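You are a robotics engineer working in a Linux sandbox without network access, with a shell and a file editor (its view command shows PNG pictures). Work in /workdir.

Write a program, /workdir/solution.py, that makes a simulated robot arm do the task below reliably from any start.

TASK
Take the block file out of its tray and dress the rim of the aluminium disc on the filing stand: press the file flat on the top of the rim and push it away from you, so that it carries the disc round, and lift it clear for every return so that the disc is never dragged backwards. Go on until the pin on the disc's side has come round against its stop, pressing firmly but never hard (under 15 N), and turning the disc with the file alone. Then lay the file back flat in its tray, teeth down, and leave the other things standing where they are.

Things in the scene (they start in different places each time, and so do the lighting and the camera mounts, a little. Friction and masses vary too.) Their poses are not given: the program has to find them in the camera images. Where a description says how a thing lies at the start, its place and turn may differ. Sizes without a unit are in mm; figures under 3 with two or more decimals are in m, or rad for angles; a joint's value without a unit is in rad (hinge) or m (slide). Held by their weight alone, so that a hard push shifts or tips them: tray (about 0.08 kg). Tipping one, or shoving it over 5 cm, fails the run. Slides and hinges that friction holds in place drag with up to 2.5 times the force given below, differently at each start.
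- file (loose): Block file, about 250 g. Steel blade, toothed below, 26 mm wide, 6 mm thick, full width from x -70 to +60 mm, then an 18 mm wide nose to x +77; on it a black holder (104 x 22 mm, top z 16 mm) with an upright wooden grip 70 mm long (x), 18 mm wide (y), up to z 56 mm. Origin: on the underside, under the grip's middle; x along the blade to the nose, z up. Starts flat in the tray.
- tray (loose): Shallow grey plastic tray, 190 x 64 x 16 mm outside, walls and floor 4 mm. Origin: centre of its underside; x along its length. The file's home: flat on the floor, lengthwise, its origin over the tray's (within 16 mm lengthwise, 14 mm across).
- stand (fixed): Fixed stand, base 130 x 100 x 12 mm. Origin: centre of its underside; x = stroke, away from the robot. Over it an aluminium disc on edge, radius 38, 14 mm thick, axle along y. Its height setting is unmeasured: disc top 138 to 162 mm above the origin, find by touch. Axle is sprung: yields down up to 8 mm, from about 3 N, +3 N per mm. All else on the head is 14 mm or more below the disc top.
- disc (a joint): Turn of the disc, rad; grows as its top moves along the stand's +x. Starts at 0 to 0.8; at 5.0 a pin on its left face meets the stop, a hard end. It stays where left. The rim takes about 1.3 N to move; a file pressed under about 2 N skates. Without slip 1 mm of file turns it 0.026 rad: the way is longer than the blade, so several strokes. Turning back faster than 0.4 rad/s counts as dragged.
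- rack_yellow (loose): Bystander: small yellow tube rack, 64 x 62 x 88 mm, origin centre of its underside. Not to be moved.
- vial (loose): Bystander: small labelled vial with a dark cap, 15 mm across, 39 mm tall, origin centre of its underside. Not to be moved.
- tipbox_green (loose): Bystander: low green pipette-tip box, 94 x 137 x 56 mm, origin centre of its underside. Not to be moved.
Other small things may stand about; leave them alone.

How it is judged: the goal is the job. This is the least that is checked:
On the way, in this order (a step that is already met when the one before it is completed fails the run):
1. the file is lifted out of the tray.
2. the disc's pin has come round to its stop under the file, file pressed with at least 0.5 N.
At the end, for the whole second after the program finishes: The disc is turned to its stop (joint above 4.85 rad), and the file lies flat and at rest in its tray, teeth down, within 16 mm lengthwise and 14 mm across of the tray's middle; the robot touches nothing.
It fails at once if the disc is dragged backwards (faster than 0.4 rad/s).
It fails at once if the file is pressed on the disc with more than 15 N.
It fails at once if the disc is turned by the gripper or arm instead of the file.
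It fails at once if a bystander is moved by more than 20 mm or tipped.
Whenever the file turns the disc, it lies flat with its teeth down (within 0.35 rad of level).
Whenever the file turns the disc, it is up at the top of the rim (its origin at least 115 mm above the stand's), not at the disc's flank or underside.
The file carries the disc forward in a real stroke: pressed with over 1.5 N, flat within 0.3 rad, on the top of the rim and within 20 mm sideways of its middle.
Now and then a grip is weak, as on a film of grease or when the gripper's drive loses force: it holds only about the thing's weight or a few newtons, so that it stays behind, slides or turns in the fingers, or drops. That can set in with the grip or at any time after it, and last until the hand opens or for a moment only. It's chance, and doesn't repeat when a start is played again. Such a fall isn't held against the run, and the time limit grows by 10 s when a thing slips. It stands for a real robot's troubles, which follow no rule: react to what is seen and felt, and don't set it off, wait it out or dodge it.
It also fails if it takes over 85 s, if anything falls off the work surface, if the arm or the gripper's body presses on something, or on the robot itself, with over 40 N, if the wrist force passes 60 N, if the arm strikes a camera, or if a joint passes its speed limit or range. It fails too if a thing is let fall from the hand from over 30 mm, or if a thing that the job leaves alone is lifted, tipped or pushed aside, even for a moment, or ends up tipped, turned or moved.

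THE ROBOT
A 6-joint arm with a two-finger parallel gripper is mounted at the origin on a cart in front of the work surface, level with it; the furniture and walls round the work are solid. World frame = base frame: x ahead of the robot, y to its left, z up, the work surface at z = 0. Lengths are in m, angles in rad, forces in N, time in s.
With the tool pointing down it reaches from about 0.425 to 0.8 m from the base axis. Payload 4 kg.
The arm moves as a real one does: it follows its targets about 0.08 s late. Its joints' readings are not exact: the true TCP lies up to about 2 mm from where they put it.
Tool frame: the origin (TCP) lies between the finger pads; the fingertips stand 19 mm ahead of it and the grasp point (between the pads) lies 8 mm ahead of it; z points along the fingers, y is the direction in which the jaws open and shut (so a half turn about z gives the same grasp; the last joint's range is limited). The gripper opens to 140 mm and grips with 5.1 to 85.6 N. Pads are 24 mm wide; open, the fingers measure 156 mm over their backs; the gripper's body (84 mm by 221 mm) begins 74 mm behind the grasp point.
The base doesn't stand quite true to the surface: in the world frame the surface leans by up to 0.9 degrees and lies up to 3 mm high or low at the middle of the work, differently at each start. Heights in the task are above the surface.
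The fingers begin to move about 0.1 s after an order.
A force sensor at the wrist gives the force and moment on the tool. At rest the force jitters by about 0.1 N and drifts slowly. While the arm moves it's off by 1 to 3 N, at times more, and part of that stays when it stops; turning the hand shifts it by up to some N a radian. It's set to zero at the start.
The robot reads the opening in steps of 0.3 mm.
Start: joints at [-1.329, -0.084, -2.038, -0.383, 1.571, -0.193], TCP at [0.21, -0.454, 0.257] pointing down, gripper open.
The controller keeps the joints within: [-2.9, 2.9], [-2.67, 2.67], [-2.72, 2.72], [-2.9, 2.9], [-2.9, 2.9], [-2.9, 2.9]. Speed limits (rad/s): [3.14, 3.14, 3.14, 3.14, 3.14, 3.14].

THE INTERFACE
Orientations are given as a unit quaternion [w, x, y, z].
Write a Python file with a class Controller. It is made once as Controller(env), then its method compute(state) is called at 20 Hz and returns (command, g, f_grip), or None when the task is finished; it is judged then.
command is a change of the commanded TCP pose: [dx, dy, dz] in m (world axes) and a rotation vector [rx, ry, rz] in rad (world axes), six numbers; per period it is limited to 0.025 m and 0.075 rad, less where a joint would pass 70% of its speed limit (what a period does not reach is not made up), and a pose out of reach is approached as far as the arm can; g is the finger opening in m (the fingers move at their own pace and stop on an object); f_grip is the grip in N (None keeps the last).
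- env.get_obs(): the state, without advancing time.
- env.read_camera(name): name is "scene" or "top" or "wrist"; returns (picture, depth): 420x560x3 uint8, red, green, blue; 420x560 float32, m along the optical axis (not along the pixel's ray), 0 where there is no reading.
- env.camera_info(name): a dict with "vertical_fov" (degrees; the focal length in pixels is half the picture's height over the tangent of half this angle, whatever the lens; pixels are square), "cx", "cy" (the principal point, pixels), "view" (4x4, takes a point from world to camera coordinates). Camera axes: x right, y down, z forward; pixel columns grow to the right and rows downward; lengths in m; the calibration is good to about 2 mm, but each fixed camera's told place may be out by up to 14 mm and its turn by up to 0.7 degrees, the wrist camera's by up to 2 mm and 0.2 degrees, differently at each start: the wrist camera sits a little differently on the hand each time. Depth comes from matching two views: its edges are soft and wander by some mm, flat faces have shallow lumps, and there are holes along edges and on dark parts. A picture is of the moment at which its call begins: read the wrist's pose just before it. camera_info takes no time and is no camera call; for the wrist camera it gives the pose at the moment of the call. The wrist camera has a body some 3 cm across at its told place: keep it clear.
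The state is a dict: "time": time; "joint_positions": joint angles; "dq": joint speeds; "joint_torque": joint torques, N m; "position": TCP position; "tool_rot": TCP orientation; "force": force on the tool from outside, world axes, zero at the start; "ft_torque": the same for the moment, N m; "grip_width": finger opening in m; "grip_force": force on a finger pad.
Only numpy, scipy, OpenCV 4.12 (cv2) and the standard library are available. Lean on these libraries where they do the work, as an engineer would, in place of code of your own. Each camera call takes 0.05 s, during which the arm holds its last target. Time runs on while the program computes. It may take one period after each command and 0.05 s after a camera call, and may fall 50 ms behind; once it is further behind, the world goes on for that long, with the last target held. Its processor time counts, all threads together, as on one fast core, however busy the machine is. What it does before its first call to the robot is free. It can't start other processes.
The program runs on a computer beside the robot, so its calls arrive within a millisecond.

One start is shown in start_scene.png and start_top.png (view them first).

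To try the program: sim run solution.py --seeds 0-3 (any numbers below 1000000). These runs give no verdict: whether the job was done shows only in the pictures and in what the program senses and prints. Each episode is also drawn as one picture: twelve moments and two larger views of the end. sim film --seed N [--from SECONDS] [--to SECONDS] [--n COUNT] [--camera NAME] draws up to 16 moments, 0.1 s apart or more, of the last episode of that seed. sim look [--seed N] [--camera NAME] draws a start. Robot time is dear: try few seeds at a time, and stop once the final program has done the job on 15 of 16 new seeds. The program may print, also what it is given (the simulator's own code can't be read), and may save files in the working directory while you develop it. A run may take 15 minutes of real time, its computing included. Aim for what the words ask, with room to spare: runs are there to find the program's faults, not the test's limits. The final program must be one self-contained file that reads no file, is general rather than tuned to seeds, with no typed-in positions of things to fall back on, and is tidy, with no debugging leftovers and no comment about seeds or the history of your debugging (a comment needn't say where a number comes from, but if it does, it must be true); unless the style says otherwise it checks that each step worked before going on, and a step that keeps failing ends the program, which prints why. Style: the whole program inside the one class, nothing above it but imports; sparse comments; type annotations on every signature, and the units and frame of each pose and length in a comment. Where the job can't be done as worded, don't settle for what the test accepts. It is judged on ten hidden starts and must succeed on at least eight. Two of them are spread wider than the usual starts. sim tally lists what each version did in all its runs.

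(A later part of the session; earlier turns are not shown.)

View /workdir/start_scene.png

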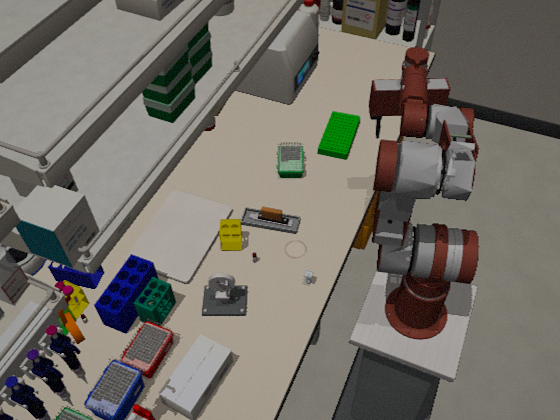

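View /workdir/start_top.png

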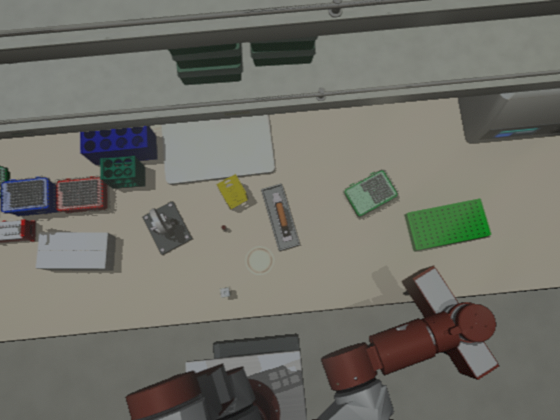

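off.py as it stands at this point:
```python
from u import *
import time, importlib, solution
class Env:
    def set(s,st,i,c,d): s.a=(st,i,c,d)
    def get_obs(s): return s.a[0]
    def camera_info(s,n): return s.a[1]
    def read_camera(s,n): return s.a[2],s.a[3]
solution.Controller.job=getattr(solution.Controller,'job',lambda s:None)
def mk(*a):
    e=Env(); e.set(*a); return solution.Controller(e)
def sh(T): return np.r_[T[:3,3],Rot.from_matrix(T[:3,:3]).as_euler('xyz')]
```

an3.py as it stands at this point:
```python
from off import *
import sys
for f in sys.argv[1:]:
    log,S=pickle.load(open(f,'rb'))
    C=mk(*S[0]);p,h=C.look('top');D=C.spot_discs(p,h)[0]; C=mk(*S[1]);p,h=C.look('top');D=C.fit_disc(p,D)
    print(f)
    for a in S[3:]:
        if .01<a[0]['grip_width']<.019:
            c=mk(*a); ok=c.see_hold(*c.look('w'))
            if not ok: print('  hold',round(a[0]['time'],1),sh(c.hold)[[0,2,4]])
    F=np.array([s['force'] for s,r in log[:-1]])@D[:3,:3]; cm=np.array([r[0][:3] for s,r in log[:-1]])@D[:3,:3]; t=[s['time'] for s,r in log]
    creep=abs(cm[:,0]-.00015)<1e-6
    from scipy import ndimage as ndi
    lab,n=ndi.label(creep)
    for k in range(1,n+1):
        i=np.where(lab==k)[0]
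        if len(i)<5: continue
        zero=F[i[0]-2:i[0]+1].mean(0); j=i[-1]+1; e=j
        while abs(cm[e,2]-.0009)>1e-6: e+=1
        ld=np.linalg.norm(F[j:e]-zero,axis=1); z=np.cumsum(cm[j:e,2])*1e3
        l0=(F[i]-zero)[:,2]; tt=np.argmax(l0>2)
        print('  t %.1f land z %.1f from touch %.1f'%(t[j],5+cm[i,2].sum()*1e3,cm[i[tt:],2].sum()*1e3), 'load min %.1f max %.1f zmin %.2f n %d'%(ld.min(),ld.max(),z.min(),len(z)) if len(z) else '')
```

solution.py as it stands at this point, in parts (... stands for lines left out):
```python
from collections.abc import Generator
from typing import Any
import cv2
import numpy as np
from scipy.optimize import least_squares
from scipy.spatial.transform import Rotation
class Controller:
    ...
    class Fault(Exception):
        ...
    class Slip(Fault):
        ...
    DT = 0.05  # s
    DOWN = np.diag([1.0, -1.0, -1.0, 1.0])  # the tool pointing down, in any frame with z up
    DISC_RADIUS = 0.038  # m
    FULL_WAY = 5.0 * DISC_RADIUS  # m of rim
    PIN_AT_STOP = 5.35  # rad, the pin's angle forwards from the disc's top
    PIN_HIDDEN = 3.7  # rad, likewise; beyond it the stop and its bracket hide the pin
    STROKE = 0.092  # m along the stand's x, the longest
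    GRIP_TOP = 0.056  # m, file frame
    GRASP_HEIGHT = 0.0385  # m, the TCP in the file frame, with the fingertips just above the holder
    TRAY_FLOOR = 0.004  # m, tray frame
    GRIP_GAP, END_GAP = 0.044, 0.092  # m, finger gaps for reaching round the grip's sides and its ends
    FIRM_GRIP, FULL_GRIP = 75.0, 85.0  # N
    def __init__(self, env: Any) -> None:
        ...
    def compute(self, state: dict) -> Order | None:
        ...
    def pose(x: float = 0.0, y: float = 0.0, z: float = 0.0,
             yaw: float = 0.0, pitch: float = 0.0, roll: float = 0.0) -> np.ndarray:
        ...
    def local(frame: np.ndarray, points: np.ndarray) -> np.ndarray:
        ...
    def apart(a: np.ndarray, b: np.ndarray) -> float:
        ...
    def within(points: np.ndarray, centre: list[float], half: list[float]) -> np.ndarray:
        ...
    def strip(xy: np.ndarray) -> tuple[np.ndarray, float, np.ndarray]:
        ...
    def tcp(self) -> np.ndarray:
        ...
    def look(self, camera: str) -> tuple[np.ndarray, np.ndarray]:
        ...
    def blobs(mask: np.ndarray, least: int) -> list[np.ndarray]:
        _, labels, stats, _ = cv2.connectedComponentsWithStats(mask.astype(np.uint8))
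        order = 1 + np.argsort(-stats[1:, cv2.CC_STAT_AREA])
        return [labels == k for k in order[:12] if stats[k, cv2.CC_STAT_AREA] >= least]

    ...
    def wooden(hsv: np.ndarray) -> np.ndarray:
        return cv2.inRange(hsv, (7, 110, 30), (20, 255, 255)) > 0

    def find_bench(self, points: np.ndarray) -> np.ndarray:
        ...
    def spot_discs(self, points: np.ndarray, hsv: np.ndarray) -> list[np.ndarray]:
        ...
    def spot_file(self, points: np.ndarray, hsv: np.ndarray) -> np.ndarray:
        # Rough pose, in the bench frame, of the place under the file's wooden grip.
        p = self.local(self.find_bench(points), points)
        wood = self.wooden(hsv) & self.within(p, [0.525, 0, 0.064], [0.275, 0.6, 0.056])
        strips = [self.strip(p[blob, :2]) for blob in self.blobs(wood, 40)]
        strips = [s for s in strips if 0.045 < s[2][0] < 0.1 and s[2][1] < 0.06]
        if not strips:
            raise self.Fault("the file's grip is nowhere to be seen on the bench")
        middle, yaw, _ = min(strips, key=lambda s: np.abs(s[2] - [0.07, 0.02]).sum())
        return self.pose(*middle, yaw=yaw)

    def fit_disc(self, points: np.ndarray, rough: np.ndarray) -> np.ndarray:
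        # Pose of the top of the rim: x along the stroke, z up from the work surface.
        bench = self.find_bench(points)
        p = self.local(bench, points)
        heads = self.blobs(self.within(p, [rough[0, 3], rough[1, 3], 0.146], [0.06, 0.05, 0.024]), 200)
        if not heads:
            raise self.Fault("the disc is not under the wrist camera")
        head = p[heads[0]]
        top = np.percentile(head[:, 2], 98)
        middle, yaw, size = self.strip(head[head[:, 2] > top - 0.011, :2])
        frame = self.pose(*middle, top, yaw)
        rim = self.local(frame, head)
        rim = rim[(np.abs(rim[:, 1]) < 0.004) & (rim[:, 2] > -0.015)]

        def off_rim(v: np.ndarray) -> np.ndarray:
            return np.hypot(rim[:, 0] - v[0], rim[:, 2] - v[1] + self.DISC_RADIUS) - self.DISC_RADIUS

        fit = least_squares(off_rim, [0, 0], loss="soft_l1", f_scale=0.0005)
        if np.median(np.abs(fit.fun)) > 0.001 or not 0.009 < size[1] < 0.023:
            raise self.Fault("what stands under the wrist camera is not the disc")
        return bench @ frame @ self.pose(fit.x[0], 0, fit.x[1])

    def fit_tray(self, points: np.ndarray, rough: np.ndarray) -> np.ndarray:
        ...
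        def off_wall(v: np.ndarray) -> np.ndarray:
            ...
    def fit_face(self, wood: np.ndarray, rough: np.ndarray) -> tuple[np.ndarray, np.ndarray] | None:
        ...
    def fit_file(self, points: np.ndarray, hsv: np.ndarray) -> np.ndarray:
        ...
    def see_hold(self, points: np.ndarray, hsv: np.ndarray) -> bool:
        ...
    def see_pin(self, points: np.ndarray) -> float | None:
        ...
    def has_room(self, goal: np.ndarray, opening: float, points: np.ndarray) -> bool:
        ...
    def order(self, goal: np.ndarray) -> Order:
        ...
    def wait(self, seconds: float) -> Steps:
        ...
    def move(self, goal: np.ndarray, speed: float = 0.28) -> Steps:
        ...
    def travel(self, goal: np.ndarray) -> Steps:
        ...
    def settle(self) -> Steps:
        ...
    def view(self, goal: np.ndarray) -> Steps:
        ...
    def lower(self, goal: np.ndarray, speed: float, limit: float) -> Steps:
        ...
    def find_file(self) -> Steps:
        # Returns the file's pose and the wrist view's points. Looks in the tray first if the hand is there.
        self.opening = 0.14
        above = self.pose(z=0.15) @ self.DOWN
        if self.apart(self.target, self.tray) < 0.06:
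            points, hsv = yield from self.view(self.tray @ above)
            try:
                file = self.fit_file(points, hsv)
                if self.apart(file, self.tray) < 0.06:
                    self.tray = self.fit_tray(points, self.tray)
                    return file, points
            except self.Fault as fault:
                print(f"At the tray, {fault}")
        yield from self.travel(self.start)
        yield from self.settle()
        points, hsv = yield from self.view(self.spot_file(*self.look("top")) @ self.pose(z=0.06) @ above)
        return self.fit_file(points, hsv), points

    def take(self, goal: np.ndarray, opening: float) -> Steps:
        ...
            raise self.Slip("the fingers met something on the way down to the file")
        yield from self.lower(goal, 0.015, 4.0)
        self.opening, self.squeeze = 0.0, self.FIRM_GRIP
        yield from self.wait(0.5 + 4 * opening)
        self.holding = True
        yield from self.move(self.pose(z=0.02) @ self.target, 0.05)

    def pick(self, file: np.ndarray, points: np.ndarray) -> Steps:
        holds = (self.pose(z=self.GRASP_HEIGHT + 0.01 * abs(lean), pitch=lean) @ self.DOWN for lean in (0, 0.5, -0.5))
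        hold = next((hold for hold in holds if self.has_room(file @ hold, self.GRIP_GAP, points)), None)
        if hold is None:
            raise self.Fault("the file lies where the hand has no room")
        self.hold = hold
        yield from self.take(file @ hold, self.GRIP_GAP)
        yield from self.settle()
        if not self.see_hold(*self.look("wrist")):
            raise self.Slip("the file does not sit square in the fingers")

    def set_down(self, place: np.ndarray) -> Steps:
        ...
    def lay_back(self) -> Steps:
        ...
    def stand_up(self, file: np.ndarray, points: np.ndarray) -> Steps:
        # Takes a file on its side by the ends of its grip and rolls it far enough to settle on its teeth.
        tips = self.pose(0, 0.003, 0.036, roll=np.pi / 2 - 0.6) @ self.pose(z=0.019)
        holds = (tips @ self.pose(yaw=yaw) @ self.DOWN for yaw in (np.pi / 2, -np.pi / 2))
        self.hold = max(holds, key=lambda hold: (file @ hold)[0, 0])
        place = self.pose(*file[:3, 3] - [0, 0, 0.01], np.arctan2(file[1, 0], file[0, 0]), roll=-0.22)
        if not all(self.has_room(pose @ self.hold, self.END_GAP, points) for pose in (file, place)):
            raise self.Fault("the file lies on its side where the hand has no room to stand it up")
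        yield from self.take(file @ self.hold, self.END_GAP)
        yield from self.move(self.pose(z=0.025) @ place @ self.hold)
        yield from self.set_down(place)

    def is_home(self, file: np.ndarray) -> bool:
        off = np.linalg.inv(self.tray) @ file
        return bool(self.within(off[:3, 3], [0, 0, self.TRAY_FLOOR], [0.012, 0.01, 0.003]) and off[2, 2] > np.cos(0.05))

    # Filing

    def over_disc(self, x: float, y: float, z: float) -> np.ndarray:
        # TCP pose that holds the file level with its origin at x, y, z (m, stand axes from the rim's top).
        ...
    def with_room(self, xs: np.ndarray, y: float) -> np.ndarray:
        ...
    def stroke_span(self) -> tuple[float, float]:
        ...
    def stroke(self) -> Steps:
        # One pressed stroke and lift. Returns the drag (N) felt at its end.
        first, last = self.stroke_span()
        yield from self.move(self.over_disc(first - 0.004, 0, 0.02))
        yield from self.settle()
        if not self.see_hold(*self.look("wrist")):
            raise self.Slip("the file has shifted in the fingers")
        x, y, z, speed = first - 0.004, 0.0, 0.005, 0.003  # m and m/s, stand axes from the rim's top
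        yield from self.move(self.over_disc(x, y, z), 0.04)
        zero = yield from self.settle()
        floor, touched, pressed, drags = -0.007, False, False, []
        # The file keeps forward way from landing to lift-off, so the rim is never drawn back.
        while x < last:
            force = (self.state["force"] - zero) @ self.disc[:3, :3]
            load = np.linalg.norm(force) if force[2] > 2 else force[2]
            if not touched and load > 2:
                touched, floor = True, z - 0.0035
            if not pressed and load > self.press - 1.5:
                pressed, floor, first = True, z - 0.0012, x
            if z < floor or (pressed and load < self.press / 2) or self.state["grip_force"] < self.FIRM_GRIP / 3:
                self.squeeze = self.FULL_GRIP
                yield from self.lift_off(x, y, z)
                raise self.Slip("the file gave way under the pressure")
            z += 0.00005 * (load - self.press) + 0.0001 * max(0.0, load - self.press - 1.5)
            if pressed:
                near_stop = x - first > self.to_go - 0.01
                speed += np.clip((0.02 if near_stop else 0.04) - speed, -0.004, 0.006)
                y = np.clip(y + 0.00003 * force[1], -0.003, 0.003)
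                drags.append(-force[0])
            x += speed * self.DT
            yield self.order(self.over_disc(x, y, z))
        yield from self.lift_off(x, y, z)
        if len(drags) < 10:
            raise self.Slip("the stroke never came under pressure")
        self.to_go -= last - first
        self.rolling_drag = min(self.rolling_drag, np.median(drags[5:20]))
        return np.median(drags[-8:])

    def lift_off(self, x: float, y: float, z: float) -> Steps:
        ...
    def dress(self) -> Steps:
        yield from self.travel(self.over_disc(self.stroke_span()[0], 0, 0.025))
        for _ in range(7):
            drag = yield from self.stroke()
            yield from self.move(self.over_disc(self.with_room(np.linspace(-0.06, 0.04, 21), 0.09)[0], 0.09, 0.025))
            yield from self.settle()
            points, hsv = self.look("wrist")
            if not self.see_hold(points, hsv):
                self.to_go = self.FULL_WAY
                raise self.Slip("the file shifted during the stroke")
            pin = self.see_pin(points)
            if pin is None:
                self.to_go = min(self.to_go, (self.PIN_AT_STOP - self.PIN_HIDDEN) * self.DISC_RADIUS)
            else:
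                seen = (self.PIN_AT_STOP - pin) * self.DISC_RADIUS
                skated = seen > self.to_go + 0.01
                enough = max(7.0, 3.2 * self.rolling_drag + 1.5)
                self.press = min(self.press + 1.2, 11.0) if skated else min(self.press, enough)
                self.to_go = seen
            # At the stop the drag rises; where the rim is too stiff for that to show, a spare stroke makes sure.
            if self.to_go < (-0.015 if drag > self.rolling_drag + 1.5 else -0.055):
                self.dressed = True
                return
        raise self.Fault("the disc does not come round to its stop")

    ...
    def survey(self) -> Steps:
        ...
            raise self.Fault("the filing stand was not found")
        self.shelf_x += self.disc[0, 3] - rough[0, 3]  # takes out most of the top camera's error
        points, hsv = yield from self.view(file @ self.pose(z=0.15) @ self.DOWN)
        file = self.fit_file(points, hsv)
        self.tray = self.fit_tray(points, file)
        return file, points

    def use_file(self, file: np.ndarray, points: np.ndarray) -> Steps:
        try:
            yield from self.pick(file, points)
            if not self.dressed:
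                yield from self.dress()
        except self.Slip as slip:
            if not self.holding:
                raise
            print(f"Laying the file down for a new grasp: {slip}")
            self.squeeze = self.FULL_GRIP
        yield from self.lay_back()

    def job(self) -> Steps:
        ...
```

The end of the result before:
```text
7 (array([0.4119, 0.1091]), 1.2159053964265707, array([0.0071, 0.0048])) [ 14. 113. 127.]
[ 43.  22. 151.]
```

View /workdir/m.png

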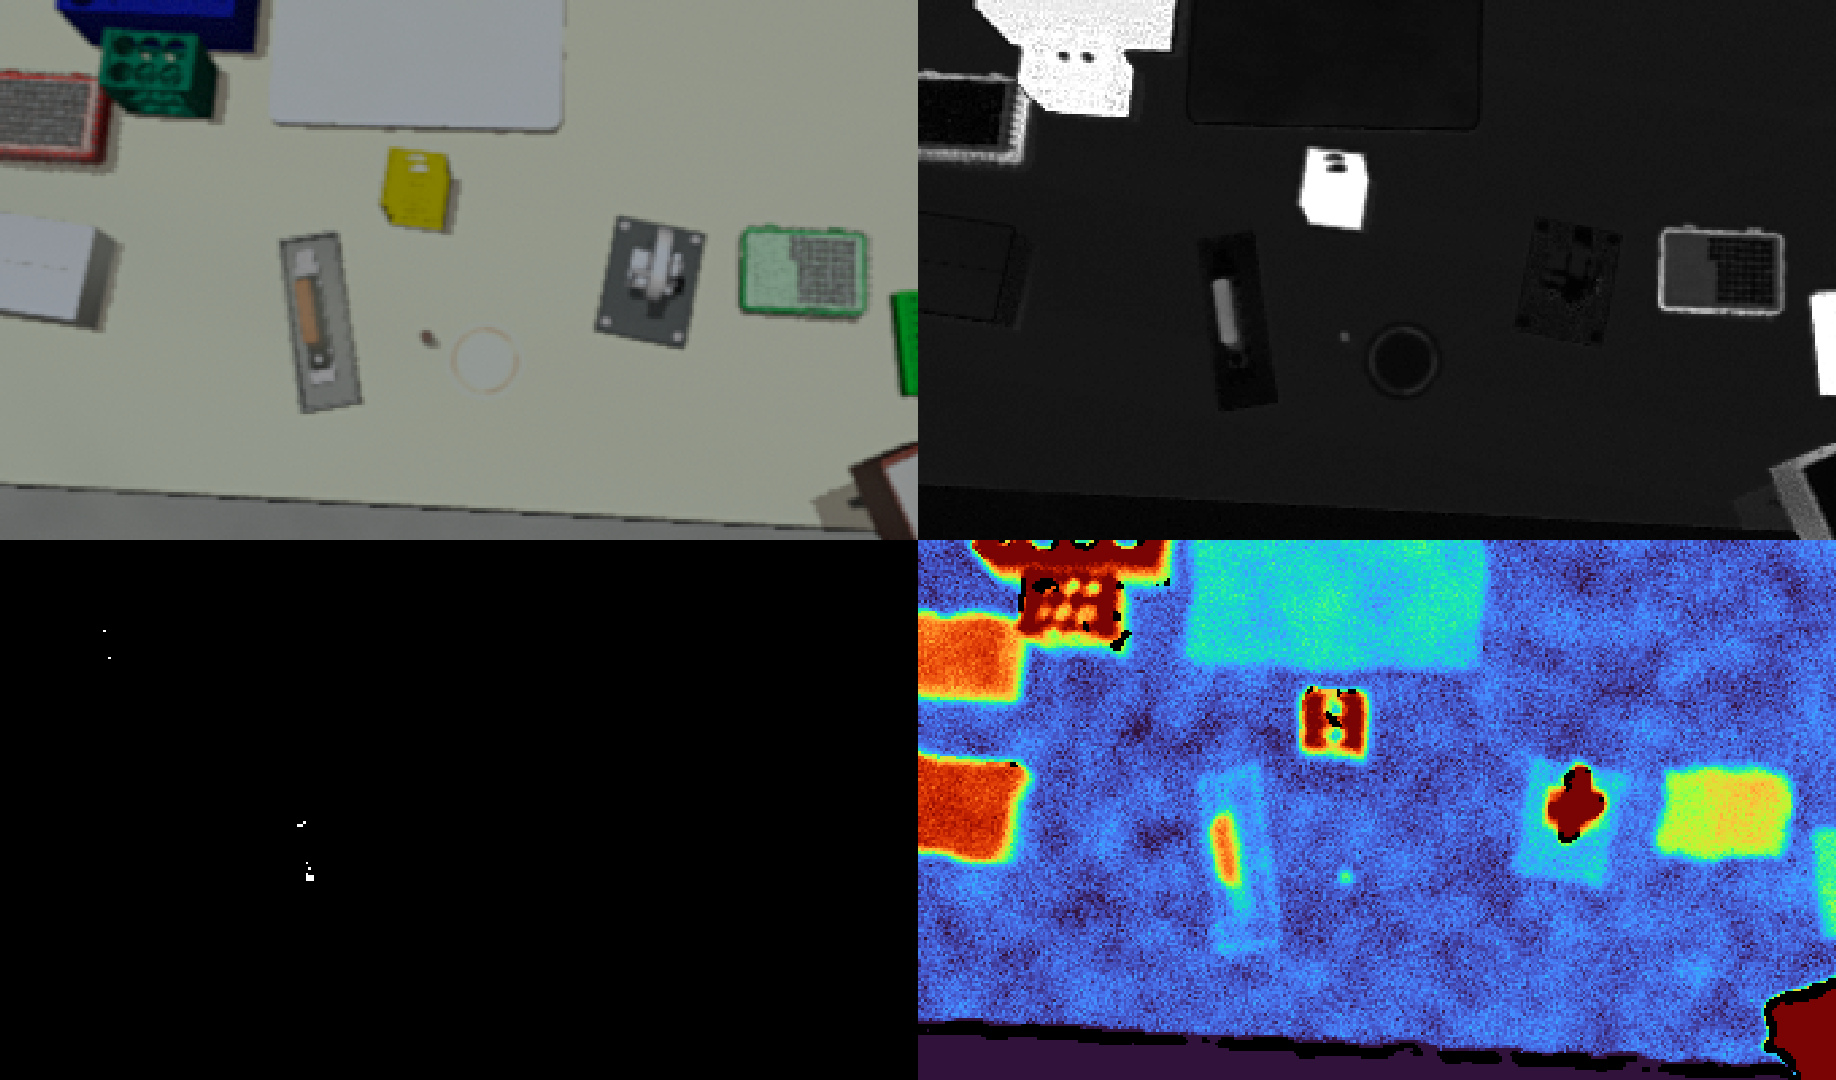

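```bash
cd /workdir; cat > o3.py <<'E'
from off import *
import glob,sys
R={}
for f in sorted(glob.glob('d/p0*.pkl')):
  o=pickle.load(open(f,'rb'));C=mk(o['st'],*o['top'])
  try: R[f]=sh(C.spot_file(*C.look('top')))
  except C.Fault: R[f]=np.full(6,np.nan)
for f in sorted(glob.glob('d/r*.pkl')):
  log,S=pickle.load(open(f,'rb'))
  for k,a in enumerate(S):
    C=mk(*a);p,h=C.look('w')
    try:
      if a[1]['vertical_fov']<55: v=sh(C.spot_file(p,h))
      elif k==1: continue
      elif a[0]['grip_width']>.13: v=sh(C.fit_file(p,h))
      else: C.see_hold(p,h); v=sh(C.hold@C.DOWN)
    except C.Fault: v=np.full(6,np.nan)
    R[f,k]=v
if sys.argv[1]=='save': pickle.dump(R,open('ref.pk','wb'))
else:
  O=pickle.load(open('ref.pk','rb'));print(len(R))
  for k in R:
    d=abs(R[k]-O[k])
    if np.isnan(R[k][0])!=np.isnan(O[k][0]) or d[:3].max()>.002 or d[3:].max()>.04: print(k,O[k],R[k])
E
python3 o3.py save; python3 - <<'E'
s=open('solution.py').read()
a='''        return cv2.inRange(hsv, (7, 110, 30), (20, 255, 255)) > 0
'''
assert a in s
s=s.replace(a,'''        # Orange, and more strongly coloured than the bench under the same light.
        saturation = int(np.clip(np.median(hsv[::8, ::8, 1]) + 30, 55, 110))
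        return cv2.inRange(hsv, (7, saturation, 30), (21, 255, 255)) > 0
''')
open('solution.py','w').write(s)
E
python3 o3.py cmp
```

```text
192
d/p0_7.pkl [nan nan nan nan nan nan] [0.4402 0.1152 0.     0.     0.     0.2244]
('d/r3.pkl', 0) [ 0.5132  0.2646  0.      0.      0.     -0.109 ] [ 0.5136  0.267   0.      0.      0.     -0.1207]
('d/r428_136.pkl', 0) [0.4775 0.2643 0.     0.     0.     0.2957] [0.4789 0.2664 0.     0.     0.     0.3032]
```

```bash
cd /workdir; mkdir -p old; mv d/r*_*.pkl old/; cat solution.py wrap.txt > t.py; for s in 115 124 127 111; do sim run t.py --seeds $s-$s | grep -v -e printed -e drawn -e '^1 run' ; done; python3 an3.py d/r*_*.pkl; python3 an.py d/r*_*.pkl
```

View /workdir/m.png

```text
seed 115: ran (34.78 s, 0.13 s of it while the program computed)
  peaks (forces smoothed over 0.04 s; joint_speed as a share of its limit): {'wrist_N': 9.19, 'joint_speed': 0.36}
    t 4.2 file [444.469 113.583   1.816] up [0.005 0.007 1.   ]
    t 18.1 pin 3.37 to_go 0.097 press 8.6
    t 26.2 pin None to_go -0.017 press 8.6
    t 33.4 file [-0.056 -0.383  3.645] up [0.002 0.006 1.   ]
    Done: the disc is at its stop and the file is back in its tray
    log 505_245 t 33.3667
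seed 124: ran (36.53 s, 0.08 s of it while the program computed)
  peaks (forces smoothed over 0.04 s; joint_speed as a share of its limit): {'wrist_N': 8.44, 'joint_speed': 0.43}
    t 5.8 file [ 397.923 -176.805    3.035] up [ 0.012 -0.003  1.   ]
    t 19.6 pin 3.51 to_go 0.097 press 8.6
    t 27.6 pin None to_go -0.021 press 8.6
    t 35.1 file [-0.028 -1.355  4.273] up [ 0.017 -0.002  1.   ]
    Done: the disc is at its stop and the file is back in its tray
    log 552_240 t 35.1
seed 127: ran (44.57 s, 0.12 s of it while the program computed)
  peaks (forces smoothed over 0.04 s; joint_speed as a share of its limit): {'wrist_N': 7.17, 'joint_speed': 0.45}
    t 5.5 file [527.642 250.137   2.128] up [-0.008 -0.     1.   ]
    t 19.8 pin 3.16 to_go 0.097 press 8.6
    t 27.6 pin None to_go -0.009 press 8.6
    t 35.7 pin None to_go -0.072 press 8.6
    t 43.2 file [-0.005  0.309  3.862] up [-0.008 -0.     1.   ]
    Done: the disc is at its stop and the file is back in its tray
    log 489_194 t 43.2167
seed 111: ran (44.68 s, 0.08 s of it while the program computed)
  peaks (forces smoothed over 0.04 s; joint_speed as a share of its limit): {'wrist_N': 9.09, 'joint_speed': 0.44}
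    t 5.2 file [ 486.121 -226.05     7.533] up [0.003 0.009 1.   ]
    t 19.3 pin 3.23 to_go 0.097 press 8.6
    t 27.2 pin None to_go -0.012 press 8.6
    t 35.4 pin None to_go -0.075 press 8.6
    t 43.2 file [-0.006 -1.998  3.978] up [0.004 0.009 1.   ]
    Done: the disc is at its stop and the file is back in its tray
    log 391_165 t 43.25
d/r391_165.pkl
  t 14.8 land z -2.2 from touch -1.6 load min 7.1 max 9.7 zmin -0.17 n 49
  t 22.4 land z -2.2 from touch -1.6 load min 7.1 max 11.1 zmin -0.17 n 58
  t 30.2 land z -1.8 from touch -1.4 load min 7.2 max 9.9 zmin -0.09 n 64
d/r489_194.pkl
  t 15.4 land z -2.1 from touch -1.6 load min 7.4 max 9.9 zmin -0.10 n 49
  t 22.8 land z -2.3 from touch -1.6 load min 7.0 max 9.8 zmin -0.17 n 56
  t 30.6 land z -2.0 from touch -1.1 load min 7.1 max 9.5 zmin -0.16 n 64
d/r505_245.pkl
  t 13.6 land z -2.2 from touch -1.1 load min 7.1 max 9.5 zmin -0.49 n 49
  t 21.1 land z -2.4 from touch -1.5 load min 7.1 max 11.0 zmin -0.25 n 61
d/r552_240.pkl
  t 15.2 land z -1.6 from touch -1.1 load min 7.2 max 9.5 zmin -0.39 n 49
  t 22.6 land z -1.7 from touch -1.1 load min 7.2 max 11.0 zmin -0.34 n 61
d/r391_165.pkl Fz 9.7 |F| 11.0 minvx 2.0 mm/s maxFx -0.5 |y| 0.6 grip 75.0 hold range [0.3121 0.116  2.7156]
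d/r489_194.pkl Fz 9.0 |F| 10.1 minvx 1.1 mm/s maxFx -0.8 |y| 1.6 grip 75.0 hold range [0.2806 0.1073 1.5768]
d/r505_245.pkl Fz 9.8 |F| 11.2 minvx 1.8 mm/s maxFx -0.7 |y| 0.8 grip 75.0 hold range [0.2149 0.068  1.3399]
d/r552_240.pkl Fz 10.0 |F| 11.2 minvx 1.6 mm/s maxFx -0.5 |y| 1.3 grip 75.0 hold range [0.2696 0.0182 0.968 ]
```

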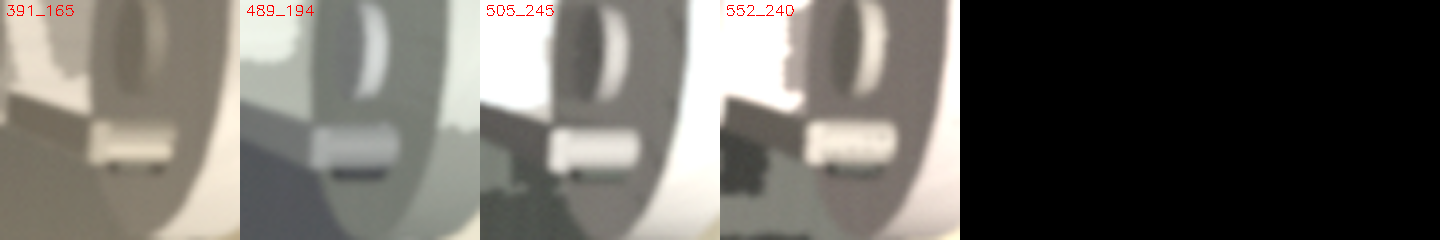

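```bash
cd /workdir; python3 - <<'E'
s=open('solution.py').read()
def rep(a,b):
    global s
    assert s.count(a)==1,a
    s=s.replace(a,b)
rep("True, z - 0.0012, x","True, z - 0.0015, x")
rep("        floor, touched, pressed, drags = -0.007, False, False, []\n","        floor = -0.007  # m, the lowest z that a firmly held file can need\n        touched, pressed, drags = False, False, []\n")
rep("        above = self.pose(z=0.15) @ self.DOWN\n","        above = self.pose(z=0.15) @ self.DOWN  # TCP pose in the frame of the thing looked at\n")
rep('''    def pick(self, file: np.ndarray, points: np.ndarray) -> Steps:
''','''    def pick(self, file: np.ndarray, points: np.ndarray) -> Steps:
        # Takes the file, at its pose, by the sides of its grip; the hand leans only where it has no room upright.
''')
rep('''    def is_home(self, file: np.ndarray) -> bool:
        off = np.linalg.inv(self.tray) @ file
''','''    def is_home(self, file: np.ndarray) -> bool:
        off = np.linalg.inv(self.tray) @ file  # the file's pose, tray frame
''')
rep('''                seen = (self.PIN_AT_STOP - pin) * self.DISC_RADIUS
''','''                seen = (self.PIN_AT_STOP - pin) * self.DISC_RADIUS  # m of rim
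''')
rep("self.rolling_drag + 1.5)\n                self.press","self.rolling_drag + 1.5)  # N\n                self.press")
rep('''    def use_file(self, file: np.ndarray, points: np.ndarray) -> Steps:
''','''    def use_file(self, file: np.ndarray, points: np.ndarray) -> Steps:
        # One grasp of the file, from its pose to the tray, filing on the way if need be.
''')
rep("roll=np.pi / 2 - 0.6) @ self.pose(z=0.019)\n","roll=np.pi / 2 - 0.6) @ self.pose(z=0.019)  # m, file frame\n")
rep("tips = self.pose(0, 0.003","lean = self.pose(0, 0.003"); rep("holds = (tips @","holds = (lean @")
rep("self.pose(z=0.019)  # m, file frame","self.pose(z=0.019)  # TCP, file frame")
open('solution.py','w').write(s)
E
sed -n '275,600p' solution.py; awk 'length>122' solution.py
```

```text
        # Whether arm, body and fingers, at an opening (m), have room at a TCP pose, by a fresh wrist view.
        own = self.within(self.local(self.tcp(), points), [0, 0, -0.05], [0.025, 0.12, 0.075])
        p = self.local(goal, points[cv2.dilate(own.astype(np.uint8), np.ones((15, 15), np.uint8)) == 0])
        p[:, 1] = np.abs(p[:, 1])
        body = self.within(p, [0, 0, -0.13], [0.043, 0.111, 0.065])
        fingers = self.within(p, [0, opening / 2 + 0.005, -0.03], [0.012, 0.005, 0.04])
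        wrist = (goal @ self.pose(z=-0.24))[:3, 3]
        reached = np.hypot(*wrist[:2]) > 0.33 and max(goal[0, 3], wrist[0]) < self.shelf_x - 0.03
        return bool(reached and np.sum(body | fingers) < 60)

    # Moving

    def order(self, goal: np.ndarray) -> Order:
        if self.holding and self.state["grip_width"] < 0.008:
            self.holding = False
            raise self.Slip("the file is not between the fingers")
        turn = Rotation.from_matrix(goal[:3, :3] @ self.target[:3, :3].T).as_rotvec()
        command = np.r_[goal[:3, 3] - self.target[:3, 3], turn]
        self.target = goal
        return command, self.opening, self.squeeze

    def wait(self, seconds: float) -> Steps:
        for _ in range(round(seconds / self.DT)):
            yield self.order(self.target)

    def move(self, goal: np.ndarray, speed: float = 0.28) -> Steps:
        # Smoothly to a TCP pose at a mean speed (m/s), bending outwards where the way passes near the base.
        start, end = (np.r_[p[:3, 3], Rotation.from_matrix((p @ self.DOWN)[:3, :3]).as_euler("ZYX")]
                      for p in (self.target, goal))
        length, turn = np.linalg.norm((end - start).reshape(2, 3), axis=1)
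        count = int(np.ceil(max(length / speed, turn / 0.8, np.sqrt(length / 0.2), self.DT) / self.DT))
        inner = min(np.hypot(*start[:2]), np.hypot(*end[:2]), 0.44)
        for t in np.arange(1, count + 1) / count:
            step = start + (1 - np.cos(np.pi * t)) / 2 * (end - start)
            step[:2] *= max(1, inner / np.hypot(*step[:2]))
            yield self.order(self.pose(*step) @ self.DOWN)

    def travel(self, goal: np.ndarray) -> Steps:
        # Up, across above everything on the bench, and down to a TCP pose.
        clear = self.disc[2, 3] + self.hold[2, 3] + 0.025  # m, world z
        if self.apart(goal, self.target) > 0.04:
            yield from self.move(self.pose(z=max(0, clear - self.target[2, 3])) @ self.target)
            yield from self.move(self.pose(z=max(0, clear - goal[2, 3])) @ goal)
        yield from self.move(goal)

    def settle(self) -> Steps:
        # Comes to rest in free air and returns the force read there (N, world axes).
        yield from self.wait(0.2)
        forces = []
        for _ in range(3):
            yield from self.wait(self.DT)
            forces.append(self.state["force"])
        self.target = self.tcp()
        return np.mean(forces, axis=0)

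    def view(self, goal: np.ndarray) -> Steps:
        # Returns the wrist camera's view from as near a TCP pose as the base and the shelf allow.
        goal = goal.copy()
        goal[:2, 3] *= max(1, 0.39 / np.hypot(*goal[:2, 3]))
        goal[0, 3] = min(goal[0, 3], self.shelf_x - 0.06)
        yield from self.travel(goal)
        yield from self.settle()
        return self.look("wrist")

    def lower(self, goal: np.ndarray, speed: float, limit: float) -> Steps:
        # Straight to a TCP pose, without turning, at a speed (m/s). Stops early, returning True,
        # at an upward force (N).
        zero = yield from self.settle()
        way = goal[:3, 3] - self.target[:3, 3]
        count = int(np.ceil(np.linalg.norm(way) / speed / self.DT))
        for share in np.r_[np.linspace(0, 1, count + 1)[1:], 1, 1]:
            if self.state["force"][2] - zero[2] > limit:
                yield self.order(self.tcp())
                return True
            yield self.order(self.pose(*((share - 1) * way)) @ goal)
        return False

    # Handling the file

    def find_file(self) -> Steps:
        # Returns the file's pose and the wrist view's points. Looks in the tray first if the hand is there.
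        self.opening = 0.14
        above = self.pose(z=0.15) @ self.DOWN  # TCP pose in the frame of the thing looked at
        if self.apart(self.target, self.tray) < 0.06:
            points, hsv = yield from self.view(self.tray @ above)
            try:
                file = self.fit_file(points, hsv)
                if self.apart(file, self.tray) < 0.06:
                    self.tray = self.fit_tray(points, self.tray)
                    return file, points
            except self.Fault as fault:
                print(f"At the tray, {fault}")
        yield from self.travel(self.start)
        yield from self.settle()
        points, hsv = yield from self.view(self.spot_file(*self.look("top")) @ self.pose(z=0.06) @ above)
        return self.fit_file(points, hsv), points

    def take(self, goal: np.ndarray, opening: float) -> Steps:
        # Closes the fingers, from an opening (m), at a TCP pose, and lifts a little.
        self.opening = opening
        yield from self.wait(0.25)
        yield from self.travel(self.pose(z=0.045) @ goal)
        if (yield from self.lower(self.pose(z=0.006) @ goal, 0.045, 6.0)):
            yield from self.move(self.pose(z=0.06) @ self.target, 0.1)
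            raise self.Slip("the fingers met something on the way down to the file")
        yield from self.lower(goal, 0.015, 4.0)
        self.opening, self.squeeze = 0.0, self.FIRM_GRIP
        yield from self.wait(0.5 + 4 * opening)
        self.holding = True
        yield from self.move(self.pose(z=0.02) @ self.target, 0.05)

    def pick(self, file: np.ndarray, points: np.ndarray) -> Steps:
        # Takes the file, at its pose, by the sides of its grip; the hand leans only where it has no room upright.
        holds = (self.pose(z=self.GRASP_HEIGHT + 0.01 * abs(lean), pitch=lean) @ self.DOWN for lean in (0, 0.5, -0.5))
        hold = next((hold for hold in holds if self.has_room(file @ hold, self.GRIP_GAP, points)), None)
        if hold is None:
            raise self.Fault("the file lies where the hand has no room")
        self.hold = hold
        yield from self.take(file @ hold, self.GRIP_GAP)
        yield from self.settle()
        if not self.see_hold(*self.look("wrist")):
            raise self.Slip("the file does not sit square in the fingers")

    def set_down(self, place: np.ndarray) -> Steps:
        # Lowers the file by touch to a pose, lets go and withdraws.
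        goal = place @ self.hold
        yield from self.move(self.pose(z=max(0.005, self.target[2, 3] - goal[2, 3])) @ goal)
        yield from self.lower(self.pose(z=0.005) @ goal, 0.04, 5.0)
        yield from self.lower(self.pose(z=-0.008) @ goal, 0.006, 2.5)
        self.holding = False
        self.opening = self.state["grip_width"] + 0.026
        yield from self.wait(0.55)
        yield from self.move(self.pose(z=0.08) @ self.target, 0.12)

    def lay_back(self) -> Steps:
        if self.apart(self.target, self.tray) > 0.04:
            yield from self.travel(self.tray @ self.pose(z=0.04) @ self.hold)
            yield from self.settle()
            self.see_hold(*self.look("wrist"))
        yield from self.set_down(self.tray @ self.pose(z=self.TRAY_FLOOR))

    def stand_up(self, file: np.ndarray, points: np.ndarray) -> Steps:
        # Takes a file on its side by the ends of its grip and rolls it far enough to settle on its teeth.
        lean = self.pose(0, 0.003, 0.036, roll=np.pi / 2 - 0.6) @ self.pose(z=0.019)  # TCP, file frame
        holds = (lean @ self.pose(yaw=yaw) @ self.DOWN for yaw in (np.pi / 2, -np.pi / 2))
        self.hold = max(holds, key=lambda hold: (file @ hold)[0, 0])
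        place = self.pose(*file[:3, 3] - [0, 0, 0.01], np.arctan2(file[1, 0], file[0, 0]), roll=-0.22)
        if not all(self.has_room(pose @ self.hold, self.END_GAP, points) for pose in (file, place)):
            raise self.Fault("the file lies on its side where the hand has no room to stand it up")
        yield from self.take(file @ self.hold, self.END_GAP)
        yield from self.move(self.pose(z=0.025) @ place @ self.hold)
        yield from self.set_down(place)

    def is_home(self, file: np.ndarray) -> bool:
        off = np.linalg.inv(self.tray) @ file  # the file's pose, tray frame
        return bool(self.within(off[:3, 3], [0, 0, self.TRAY_FLOOR], [0.012, 0.01, 0.003]) and off[2, 2] > np.cos(0.05))

    # Filing

    def over_disc(self, x: float, y: float, z: float) -> np.ndarray:
        # TCP pose that holds the file level with its origin at x, y, z (m, stand axes from the rim's top).
        return self.disc @ self.pose(x, y, z) @ self.hold

    def with_room(self, xs: np.ndarray, y: float) -> np.ndarray:
        # Those x (m, stand axes from the rim's top) at which, y aside, the arm is clear of its base and the shelf.
        xy = self.disc[:2, 3] + xs[:, None] * self.disc[:2, 0] + y * self.disc[:2, 1]
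        xs = xs[(np.hypot(*xy.T) > 0.368) & (xy[:, 0] < self.shelf_x - 0.068)]
        if len(xs) == 0:
            raise self.Fault("the arm has no room at the stand")
        return xs

    def stroke_span(self) -> tuple[float, float]:
        # First and last place of the file's origin (m, stand x from the axle), as even about the axle as room allows.
        low, high = self.with_room(np.linspace(-0.056, 0.054, 56), 0)[[0, -1]]
        length = min(np.clip(self.to_go + 0.02, 0.062, self.STROKE), high - low)
        first = min(max(-length / 2, low), high - length)
        return first, first + length

    def stroke(self) -> Steps:
        # One pressed stroke and lift. Returns the drag (N) felt at its end.
        first, last = self.stroke_span()
        yield from self.move(self.over_disc(first - 0.004, 0, 0.02))
        yield from self.settle()
        if not self.see_hold(*self.look("wrist")):
            raise self.Slip("the file has shifted in the fingers")
        x, y, z, speed = first - 0.004, 0.0, 0.005, 0.003  # m and m/s, stand axes from the rim's top
        yield from self.move(self.over_disc(x, y, z), 0.04)
        zero = yield from self.settle()
        floor = -0.007  # m, the lowest z that a firmly held file can need
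        touched, pressed, drags = False, False, []
        # The file keeps forward way from landing to lift-off, so the rim is never drawn back.
        while x < last:
            force = (self.state["force"] - zero) @ self.disc[:3, :3]
            load = np.linalg.norm(force) if force[2] > 2 else force[2]
            if not touched and load > 2:
                touched, floor = True, z - 0.0035
            if not pressed and load > self.press - 1.5:
                pressed, floor, first = True, z - 0.0015, x
            if z < floor or (pressed and load < self.press / 2) or self.state["grip_force"] < self.FIRM_GRIP / 3:
                self.squeeze = self.FULL_GRIP
                yield from self.lift_off(x, y, z)
                raise self.Slip("the file gave way under the pressure")
            z += 0.00005 * (load - self.press) + 0.0001 * max(0.0, load - self.press - 1.5)
            if pressed:
                near_stop = x - first > self.to_go - 0.01
                speed += np.clip((0.02 if near_stop else 0.04) - speed, -0.004, 0.006)
                y = np.clip(y + 0.00003 * force[1], -0.003, 0.003)
                drags.append(-force[0])
            x += speed * self.DT
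            yield self.order(self.over_disc(x, y, z))
        yield from self.lift_off(x, y, z)
        if len(drags) < 10:
            raise self.Slip("the stroke never came under pressure")
        self.to_go -= last - first
        self.rolling_drag = min(self.rolling_drag, np.median(drags[5:20]))
        return np.median(drags[-8:])

    def lift_off(self, x: float, y: float, z: float) -> Steps:
        # Forwards and up from x, y, z (m, stand axes from the rim's top).
        for _ in range(8):
            x, z = x + 0.0014, z + 0.0009
            yield self.order(self.over_disc(x, y, z))
        yield from self.move(self.over_disc(x, y, 0.025), 0.06)

    def dress(self) -> Steps:
        yield from self.travel(self.over_disc(self.stroke_span()[0], 0, 0.025))
        for _ in range(7):
            drag = yield from self.stroke()
            yield from self.move(self.over_disc(self.with_room(np.linspace(-0.06, 0.04, 21), 0.09)[0], 0.09, 0.025))
            yield from self.settle()
            points, hsv = self.look("wrist")
            if not self.see_hold(points, hsv):
                self.to_go = self.FULL_WAY
                raise self.Slip("the file shifted during the stroke")
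            pin = self.see_pin(points)
            if pin is None:
                self.to_go = min(self.to_go, (self.PIN_AT_STOP - self.PIN_HIDDEN) * self.DISC_RADIUS)
            else:
                seen = (self.PIN_AT_STOP - pin) * self.DISC_RADIUS  # m of rim
                skated = seen > self.to_go + 0.01
                enough = max(7.0, 3.2 * self.rolling_drag + 1.5)  # N
                self.press = min(self.press + 1.2, 11.0) if skated else min(self.press, enough)
                self.to_go = seen
            # At the stop the drag rises; where the rim is too stiff for that to show, a spare stroke makes sure.
            if self.to_go < (-0.015 if drag > self.rolling_drag + 1.5 else -0.055):
                self.dressed = True
                return
        raise self.Fault("the disc does not come round to its stop")

    # The job

    def survey(self) -> Steps:
        # Finds the shelf, the stand and the tray. Returns the file's pose and the wrist view's points.
        points, hsv = self.look("top")
        shelf = points[self.within(points, [0.75, 0, 0.54], [0.25, 0.4, 0.1]), 0]
        if len(shelf) > 100:
            self.shelf_x = np.percentile(shelf, 1)
        file = self.spot_file(points, hsv)
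        for rough in self.spot_discs(points, hsv):
            self.disc = rough
            points, _ = yield from self.view(rough @ self.pose(-0.02, 0, 0.08) @ self.DOWN)
            try:
                self.disc = self.fit_disc(points, rough)
                break
            except self.Fault as fault:
                print(f"Looking further: {fault}")
        else:
            raise self.Fault("the filing stand was not found")
        self.shelf_x += self.disc[0, 3] - rough[0, 3]  # takes out most of the top camera's error
        points, hsv = yield from self.view(file @ self.pose(z=0.15) @ self.DOWN)
        file = self.fit_file(points, hsv)
        self.tray = self.fit_tray(points, file)
        return file, points

    def use_file(self, file: np.ndarray, points: np.ndarray) -> Steps:
        # One grasp of the file, from its pose to the tray, filing on the way if need be.
        try:
            yield from self.pick(file, points)
            if not self.dressed:
                yield from self.dress()
        except self.Slip as slip:
            if not self.holding:
                raise
            print(f"Laying the file down for a new grasp: {slip}")
            self.squeeze = self.FULL_GRIP
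        yield from self.lay_back()

    def job(self) -> Steps:
        file, points = yield from self.survey()
        for _ in range(5):
            try:
                yield from (self.use_file if file[2, 2] > 0.5 else self.stand_up)(file, points)
            except self.Slip as slip:
                print(f"Looking for the file again: {slip}")
                if self.apart(self.target, self.disc) < 0.08:  # in falling it may have turned the disc
                    self.to_go, self.dressed = self.FULL_WAY, False
            self.hold = self.grasp
            file, points = yield from self.find_file()
            if self.dressed and self.is_home(file):
                print("Done: the disc is at its stop and the file is back in its tray")
                return
        raise self.Fault("the job is not done after five grasps of the file")
```

```bash
cd /workdir; python3 - <<'E'
s=open('solution.py').read()
def rep(a,b):
    global s
    assert s.count(a)==1,a
    s=s.replace(a,b)
rep("True, z - 0.0035","True, min(z, 0.0) - 0.0035")
rep('''        self.opening = 0.14
        above =''','''        yield from self.move(self.pose(z=max(0, 0.12 - self.target[2, 3])) @ self.target)
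        self.opening = 0.14
        above =''')
open('solution.py','w').write(s)
E
sim run solution.py --seeds 500-507 | tee f1.txt | grep -v -e printed -e drawn
```

```text
seed 500: ran (44.86 s, 0.06 s of it while the program computed)
  peaks (forces smoothed over 0.04 s; joint_speed as a share of its limit): {'wrist_N': 9.42, 'joint_speed': 0.38}
    Done: the disc is at its stop and the file is back in its tray
seed 501: ran (45.83 s, 0.07 s of it while the program computed)
  peaks (forces smoothed over 0.04 s; joint_speed as a share of its limit): {'wrist_N': 10.09, 'joint_speed': 0.41}
    Done: the disc is at its stop and the file is back in its tray
seed 502: ran (34.56 s, 0.06 s of it while the program computed)
  peaks (forces smoothed over 0.04 s; joint_speed as a share of its limit): {'wrist_N': 10.52, 'joint_speed': 0.34}
    Done: the disc is at its stop and the file is back in its tray
seed 503: ran (43.3 s)
  peaks (forces smoothed over 0.04 s; joint_speed as a share of its limit): {'wrist_N': 9.08, 'joint_speed': 0.56}
    Done: the disc is at its stop and the file is back in its tray
seed 504: ran (43.85 s)
  peaks (forces smoothed over 0.04 s; joint_speed as a share of its limit): {'wrist_N': 8.66, 'joint_speed': 0.36}
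    Done: the disc is at its stop and the file is back in its tray
seed 505: ran (7.05 s)
  peaks (forces smoothed over 0.04 s; joint_speed as a share of its limit): {'wrist_N': 2.22, 'joint_speed': 0.37}
    Giving up: the file's grip is nowhere to be seen on the bench
seed 506: ran (43.9 s)
  peaks (forces smoothed over 0.04 s; joint_speed as a share of its limit): {'wrist_N': 9.96, 'joint_speed': 0.36}
    Done: the disc is at its stop and the file is back in its tray
seed 507: ran (42.9 s)
  peaks (forces smoothed over 0.04 s; joint_speed as a share of its limit): {'wrist_N': 9.31, 'joint_speed': 0.32}
    Done: the disc is at its stop and the file is back in its tray
8 run
```

```bash
cd /workdir; cat solution.py wrap.txt > t.py; sim run t.py --seeds 505-505 | tee o.txt; k=$(grep -o 'log [0-9_]*' o.txt | cut -c5-); python3 -c "
from off import *
log,S=pickle.load(open('d/r$k.pkl','rb'));r=[]
for a in (S[0],S[-1]):
  C=mk(*a);p,h=C.look('w');q=C.local(C.find_bench(p),p)
  m=C.wooden(h)&C.within(q,[0.525, 0, 0.064], [0.275, 0.6, 0.056])
  print(np.median(h[::8,::8,1]))
  for b in C.blobs(m,20): print(b.sum(),C.strip(q[b,:2]),np.median(h[b],0),np.median(q[b,2]))
  r.append(np.hstack([a[2][...,::-1],cv2.cvtColor(h[...,1],8),cv2.cvtColor(m.astype(np.uint8)*255,8)]))
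cv2.imwrite('m.png',np.vstack(r))"
```

View /workdir/m.png

```text
seed 505: ran (7.05 s)
  peaks (forces smoothed over 0.04 s; joint_speed as a share of its limit): {'wrist_N': 2.22, 'joint_speed': 0.37}
  printed:
    Giving up: the file's grip is nowhere to be seen on the bench
    log 490_66 t 5.7
seed 505 drawn, picture: /workdir/pics/film_93_505.png
1 run
45.0
212 (array([0.5166, 0.1132]), 0.1327370378597951, array([0.077 , 0.0226])) [ 13. 178. 110.] 0.04656948521440302
61 (array([0.649 , 0.4924]), 0.015519435326283894, array([0.0685, 0.0167])) [  8.  78. 161.] 0.05468061605884336
54 (array([0.6629, 0.3794]), 0.021656188240441077, array([0.0546, 0.0359])) [  7.  80. 130.] 0.05750150476489879
64.0
764 (array([0.6471, 0.4212]), -1.5639801451286826, array([0.1259, 0.0878])) [  8. 108. 220.] 0.05328519623368672
359 (array([0.6672, 0.3816]), 0.7722481176089622, array([0.1459, 0.0891])) [ 10. 127. 177.] 0.04068052396018598
108 (array([0.5857, 0.5918]), 1.205038597366783, array([0.0157, 0.0128])) [  9. 114. 143.] 0.035504382711620354
94 (array([0.5937, 0.3962]), 1.4926565122819115, array([0.0421, 0.0086])) [ 10. 120. 209.] 0.03130346469116554
59 (array([0.694 , 0.3743]), -1.4286350655786018, array([0.0287, 0.0059])) [ 10. 122. 214.] 0.03816583136056063
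51 (array([0.6281, 0.3581]), 0.013366769258523722, array([0.0346, 0.0029])) [  8. 110. 219.] 0.053611850564452175
48 (array([0.6958, 0.4499]), -1.4581908328830622, array([0.0209, 0.0078])) [  9.  128.  216.5] 0.03963257746478624
45 (array([0.5982, 0.472 ]), -1.5665243273036902, array([0.023 , 0.0104])) [  9. 131. 218.] 0.04190721523887187
41 (array([0.5322, 0.5749]), -0.6694178810387887, array([0.0162, 0.008 ])) [ 10. 126. 153.] 0.04718654416590309
29 (array([0.5946, 0.4459]), 1.3031774303627714, array([0.0194, 0.0041])) [ 10. 124. 209.] 0.03047818421535618
24 (array([0.5946, 0.4299]), 0.801848266694995, array([0.0082, 0.0078])) [ 10. 121. 222.] 0.028197118234496603
21 (array([0.5428, 0.5705]), -0.10205951042380662, array([0.0118, 0.0019])) [  9. 119.  96.] 0.021097047541419837
```

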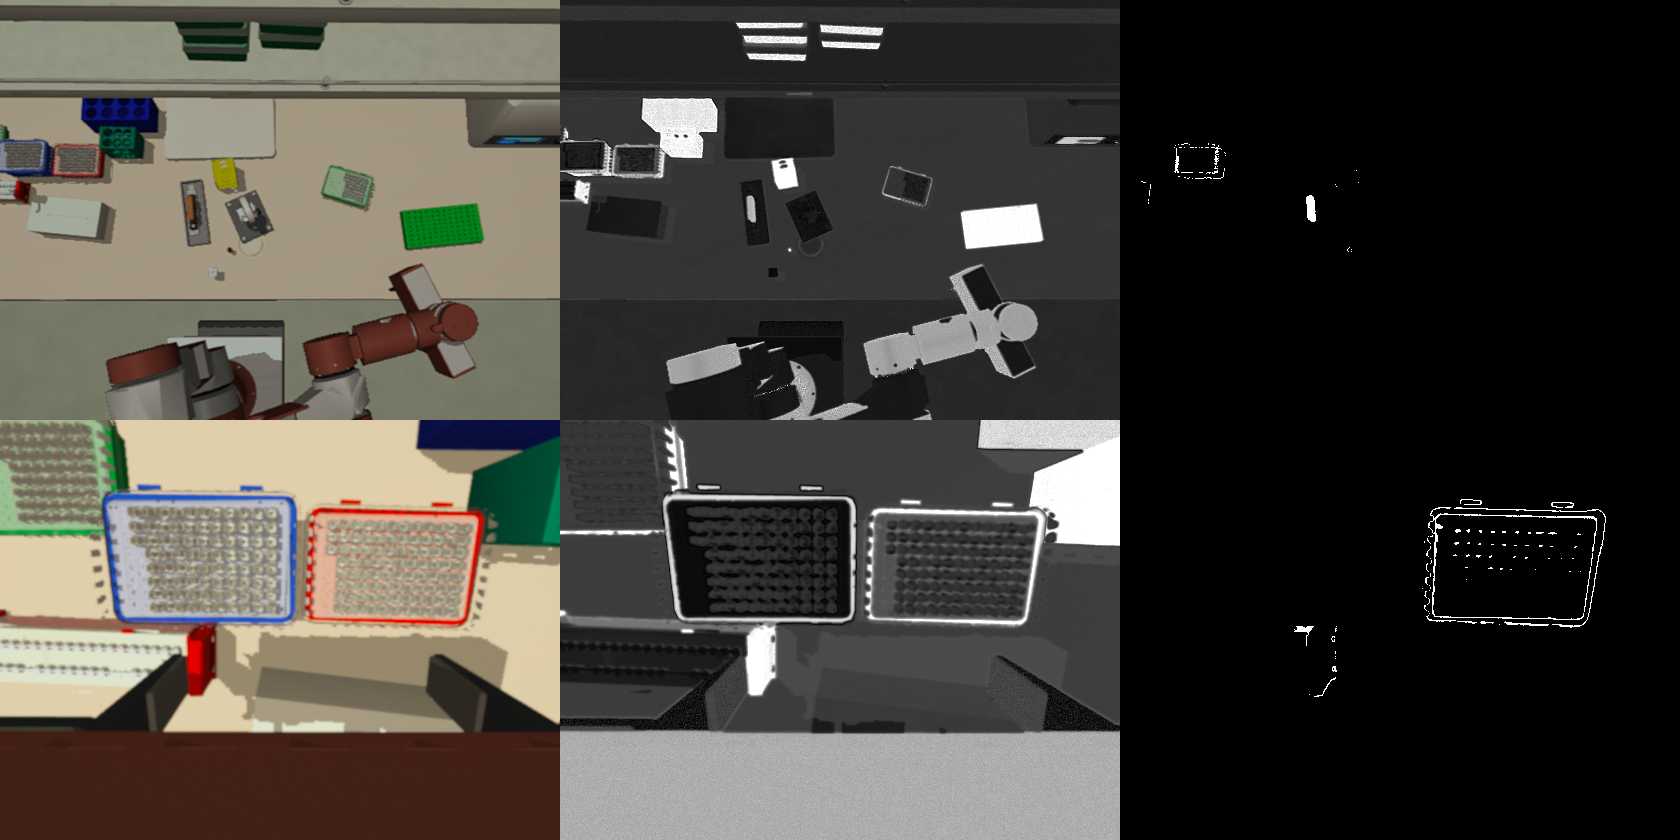

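```bash
cd /workdir; python3 o3.py save; python3 - <<'E'
s=open('solution.py').read()
def rep(a,b):
    global s
    assert s.count(a)==1,a
    s=s.replace(a,b)
rep('''        # Orange, and more strongly coloured than the bench under the same light.''','''        # Solid patches of orange, more strongly coloured than the bench under the same light.''')
rep('''        return cv2.inRange(hsv, (7, saturation, 30), (21, 255, 255)) > 0
''','''        orange = cv2.inRange(hsv, (10, saturation, 30), (20, 255, 255))
        return cv2.morphologyEx(orange, cv2.MORPH_OPEN, np.ones((3, 3), np.uint8)) > 0
''')
i=s.index("        strips = [self.strip"); j=s.index("    def fit_disc")
s=s[:i]+'''        for blob in self.blobs(wood, 40):
            middle, yaw, size = self.strip(p[blob, :2])
            if 0.045 < size[0] < 0.1 and size[1] < 0.06:
                return self.pose(*middle, yaw=yaw)
        raise self.Fault("the file's grip is nowhere to be seen on the bench")

'''+s[j:]
rep("        _, labels, stats, _ =","        # Masks of the connected patches of at least so many pixels, largest first.\n        _, labels, stats, _ =")
open('solution.py','w').write(s)
E
python3 o3.py cmp; python3 -c "
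from off import *
import glob
A=[]
for f in glob.glob('d/p0*.pkl'): o=pickle.load(open(f,'rb'));A.append((o['st'],)+o['top'])
for f in glob.glob('d/r*.pkl')+glob.glob('old/r*.pkl'): S=pickle.load(open(f,'rb'))[1];A+=[S[0],S[2]]
Hs=[];oth=[]
for a in A:
  C=mk(*a);p,h=C.look('w');q=C.local(C.find_bench(p),p)
  b=C.blobs(C.wooden(h)&C.within(q,[0.525, 0, 0.064], [0.275, 0.6, 0.056]),1)
  if b: Hs.append(np.r_[b[0].sum(),np.percentile(h[b[0]][:,0],[5,50,95]),np.median(h[b[0]][:,1])]); oth.append(b[1].sum() if len(b)>1 else 0)
Hs=np.array(Hs);print(len(A),len(Hs),np.sort(Hs,0)[:3],Hs.max(0),sorted(oth)[-5:])"
```

```text
179
('d/r490_66.pkl', 0) [0.649  0.4924 0.     0.     0.     0.0155] [0.5147 0.1132 0.     0.     0.     0.14  ]
58 57 [[147.   10.   13.   14.  101. ]
 [151.   10.5  13.   14.  101. ]
 [151.   11.   13.   14.  120. ]] [2617.   15.   16.   17.  194.] [0, 0, 0, np.int64(3), np.int64(9)]
```

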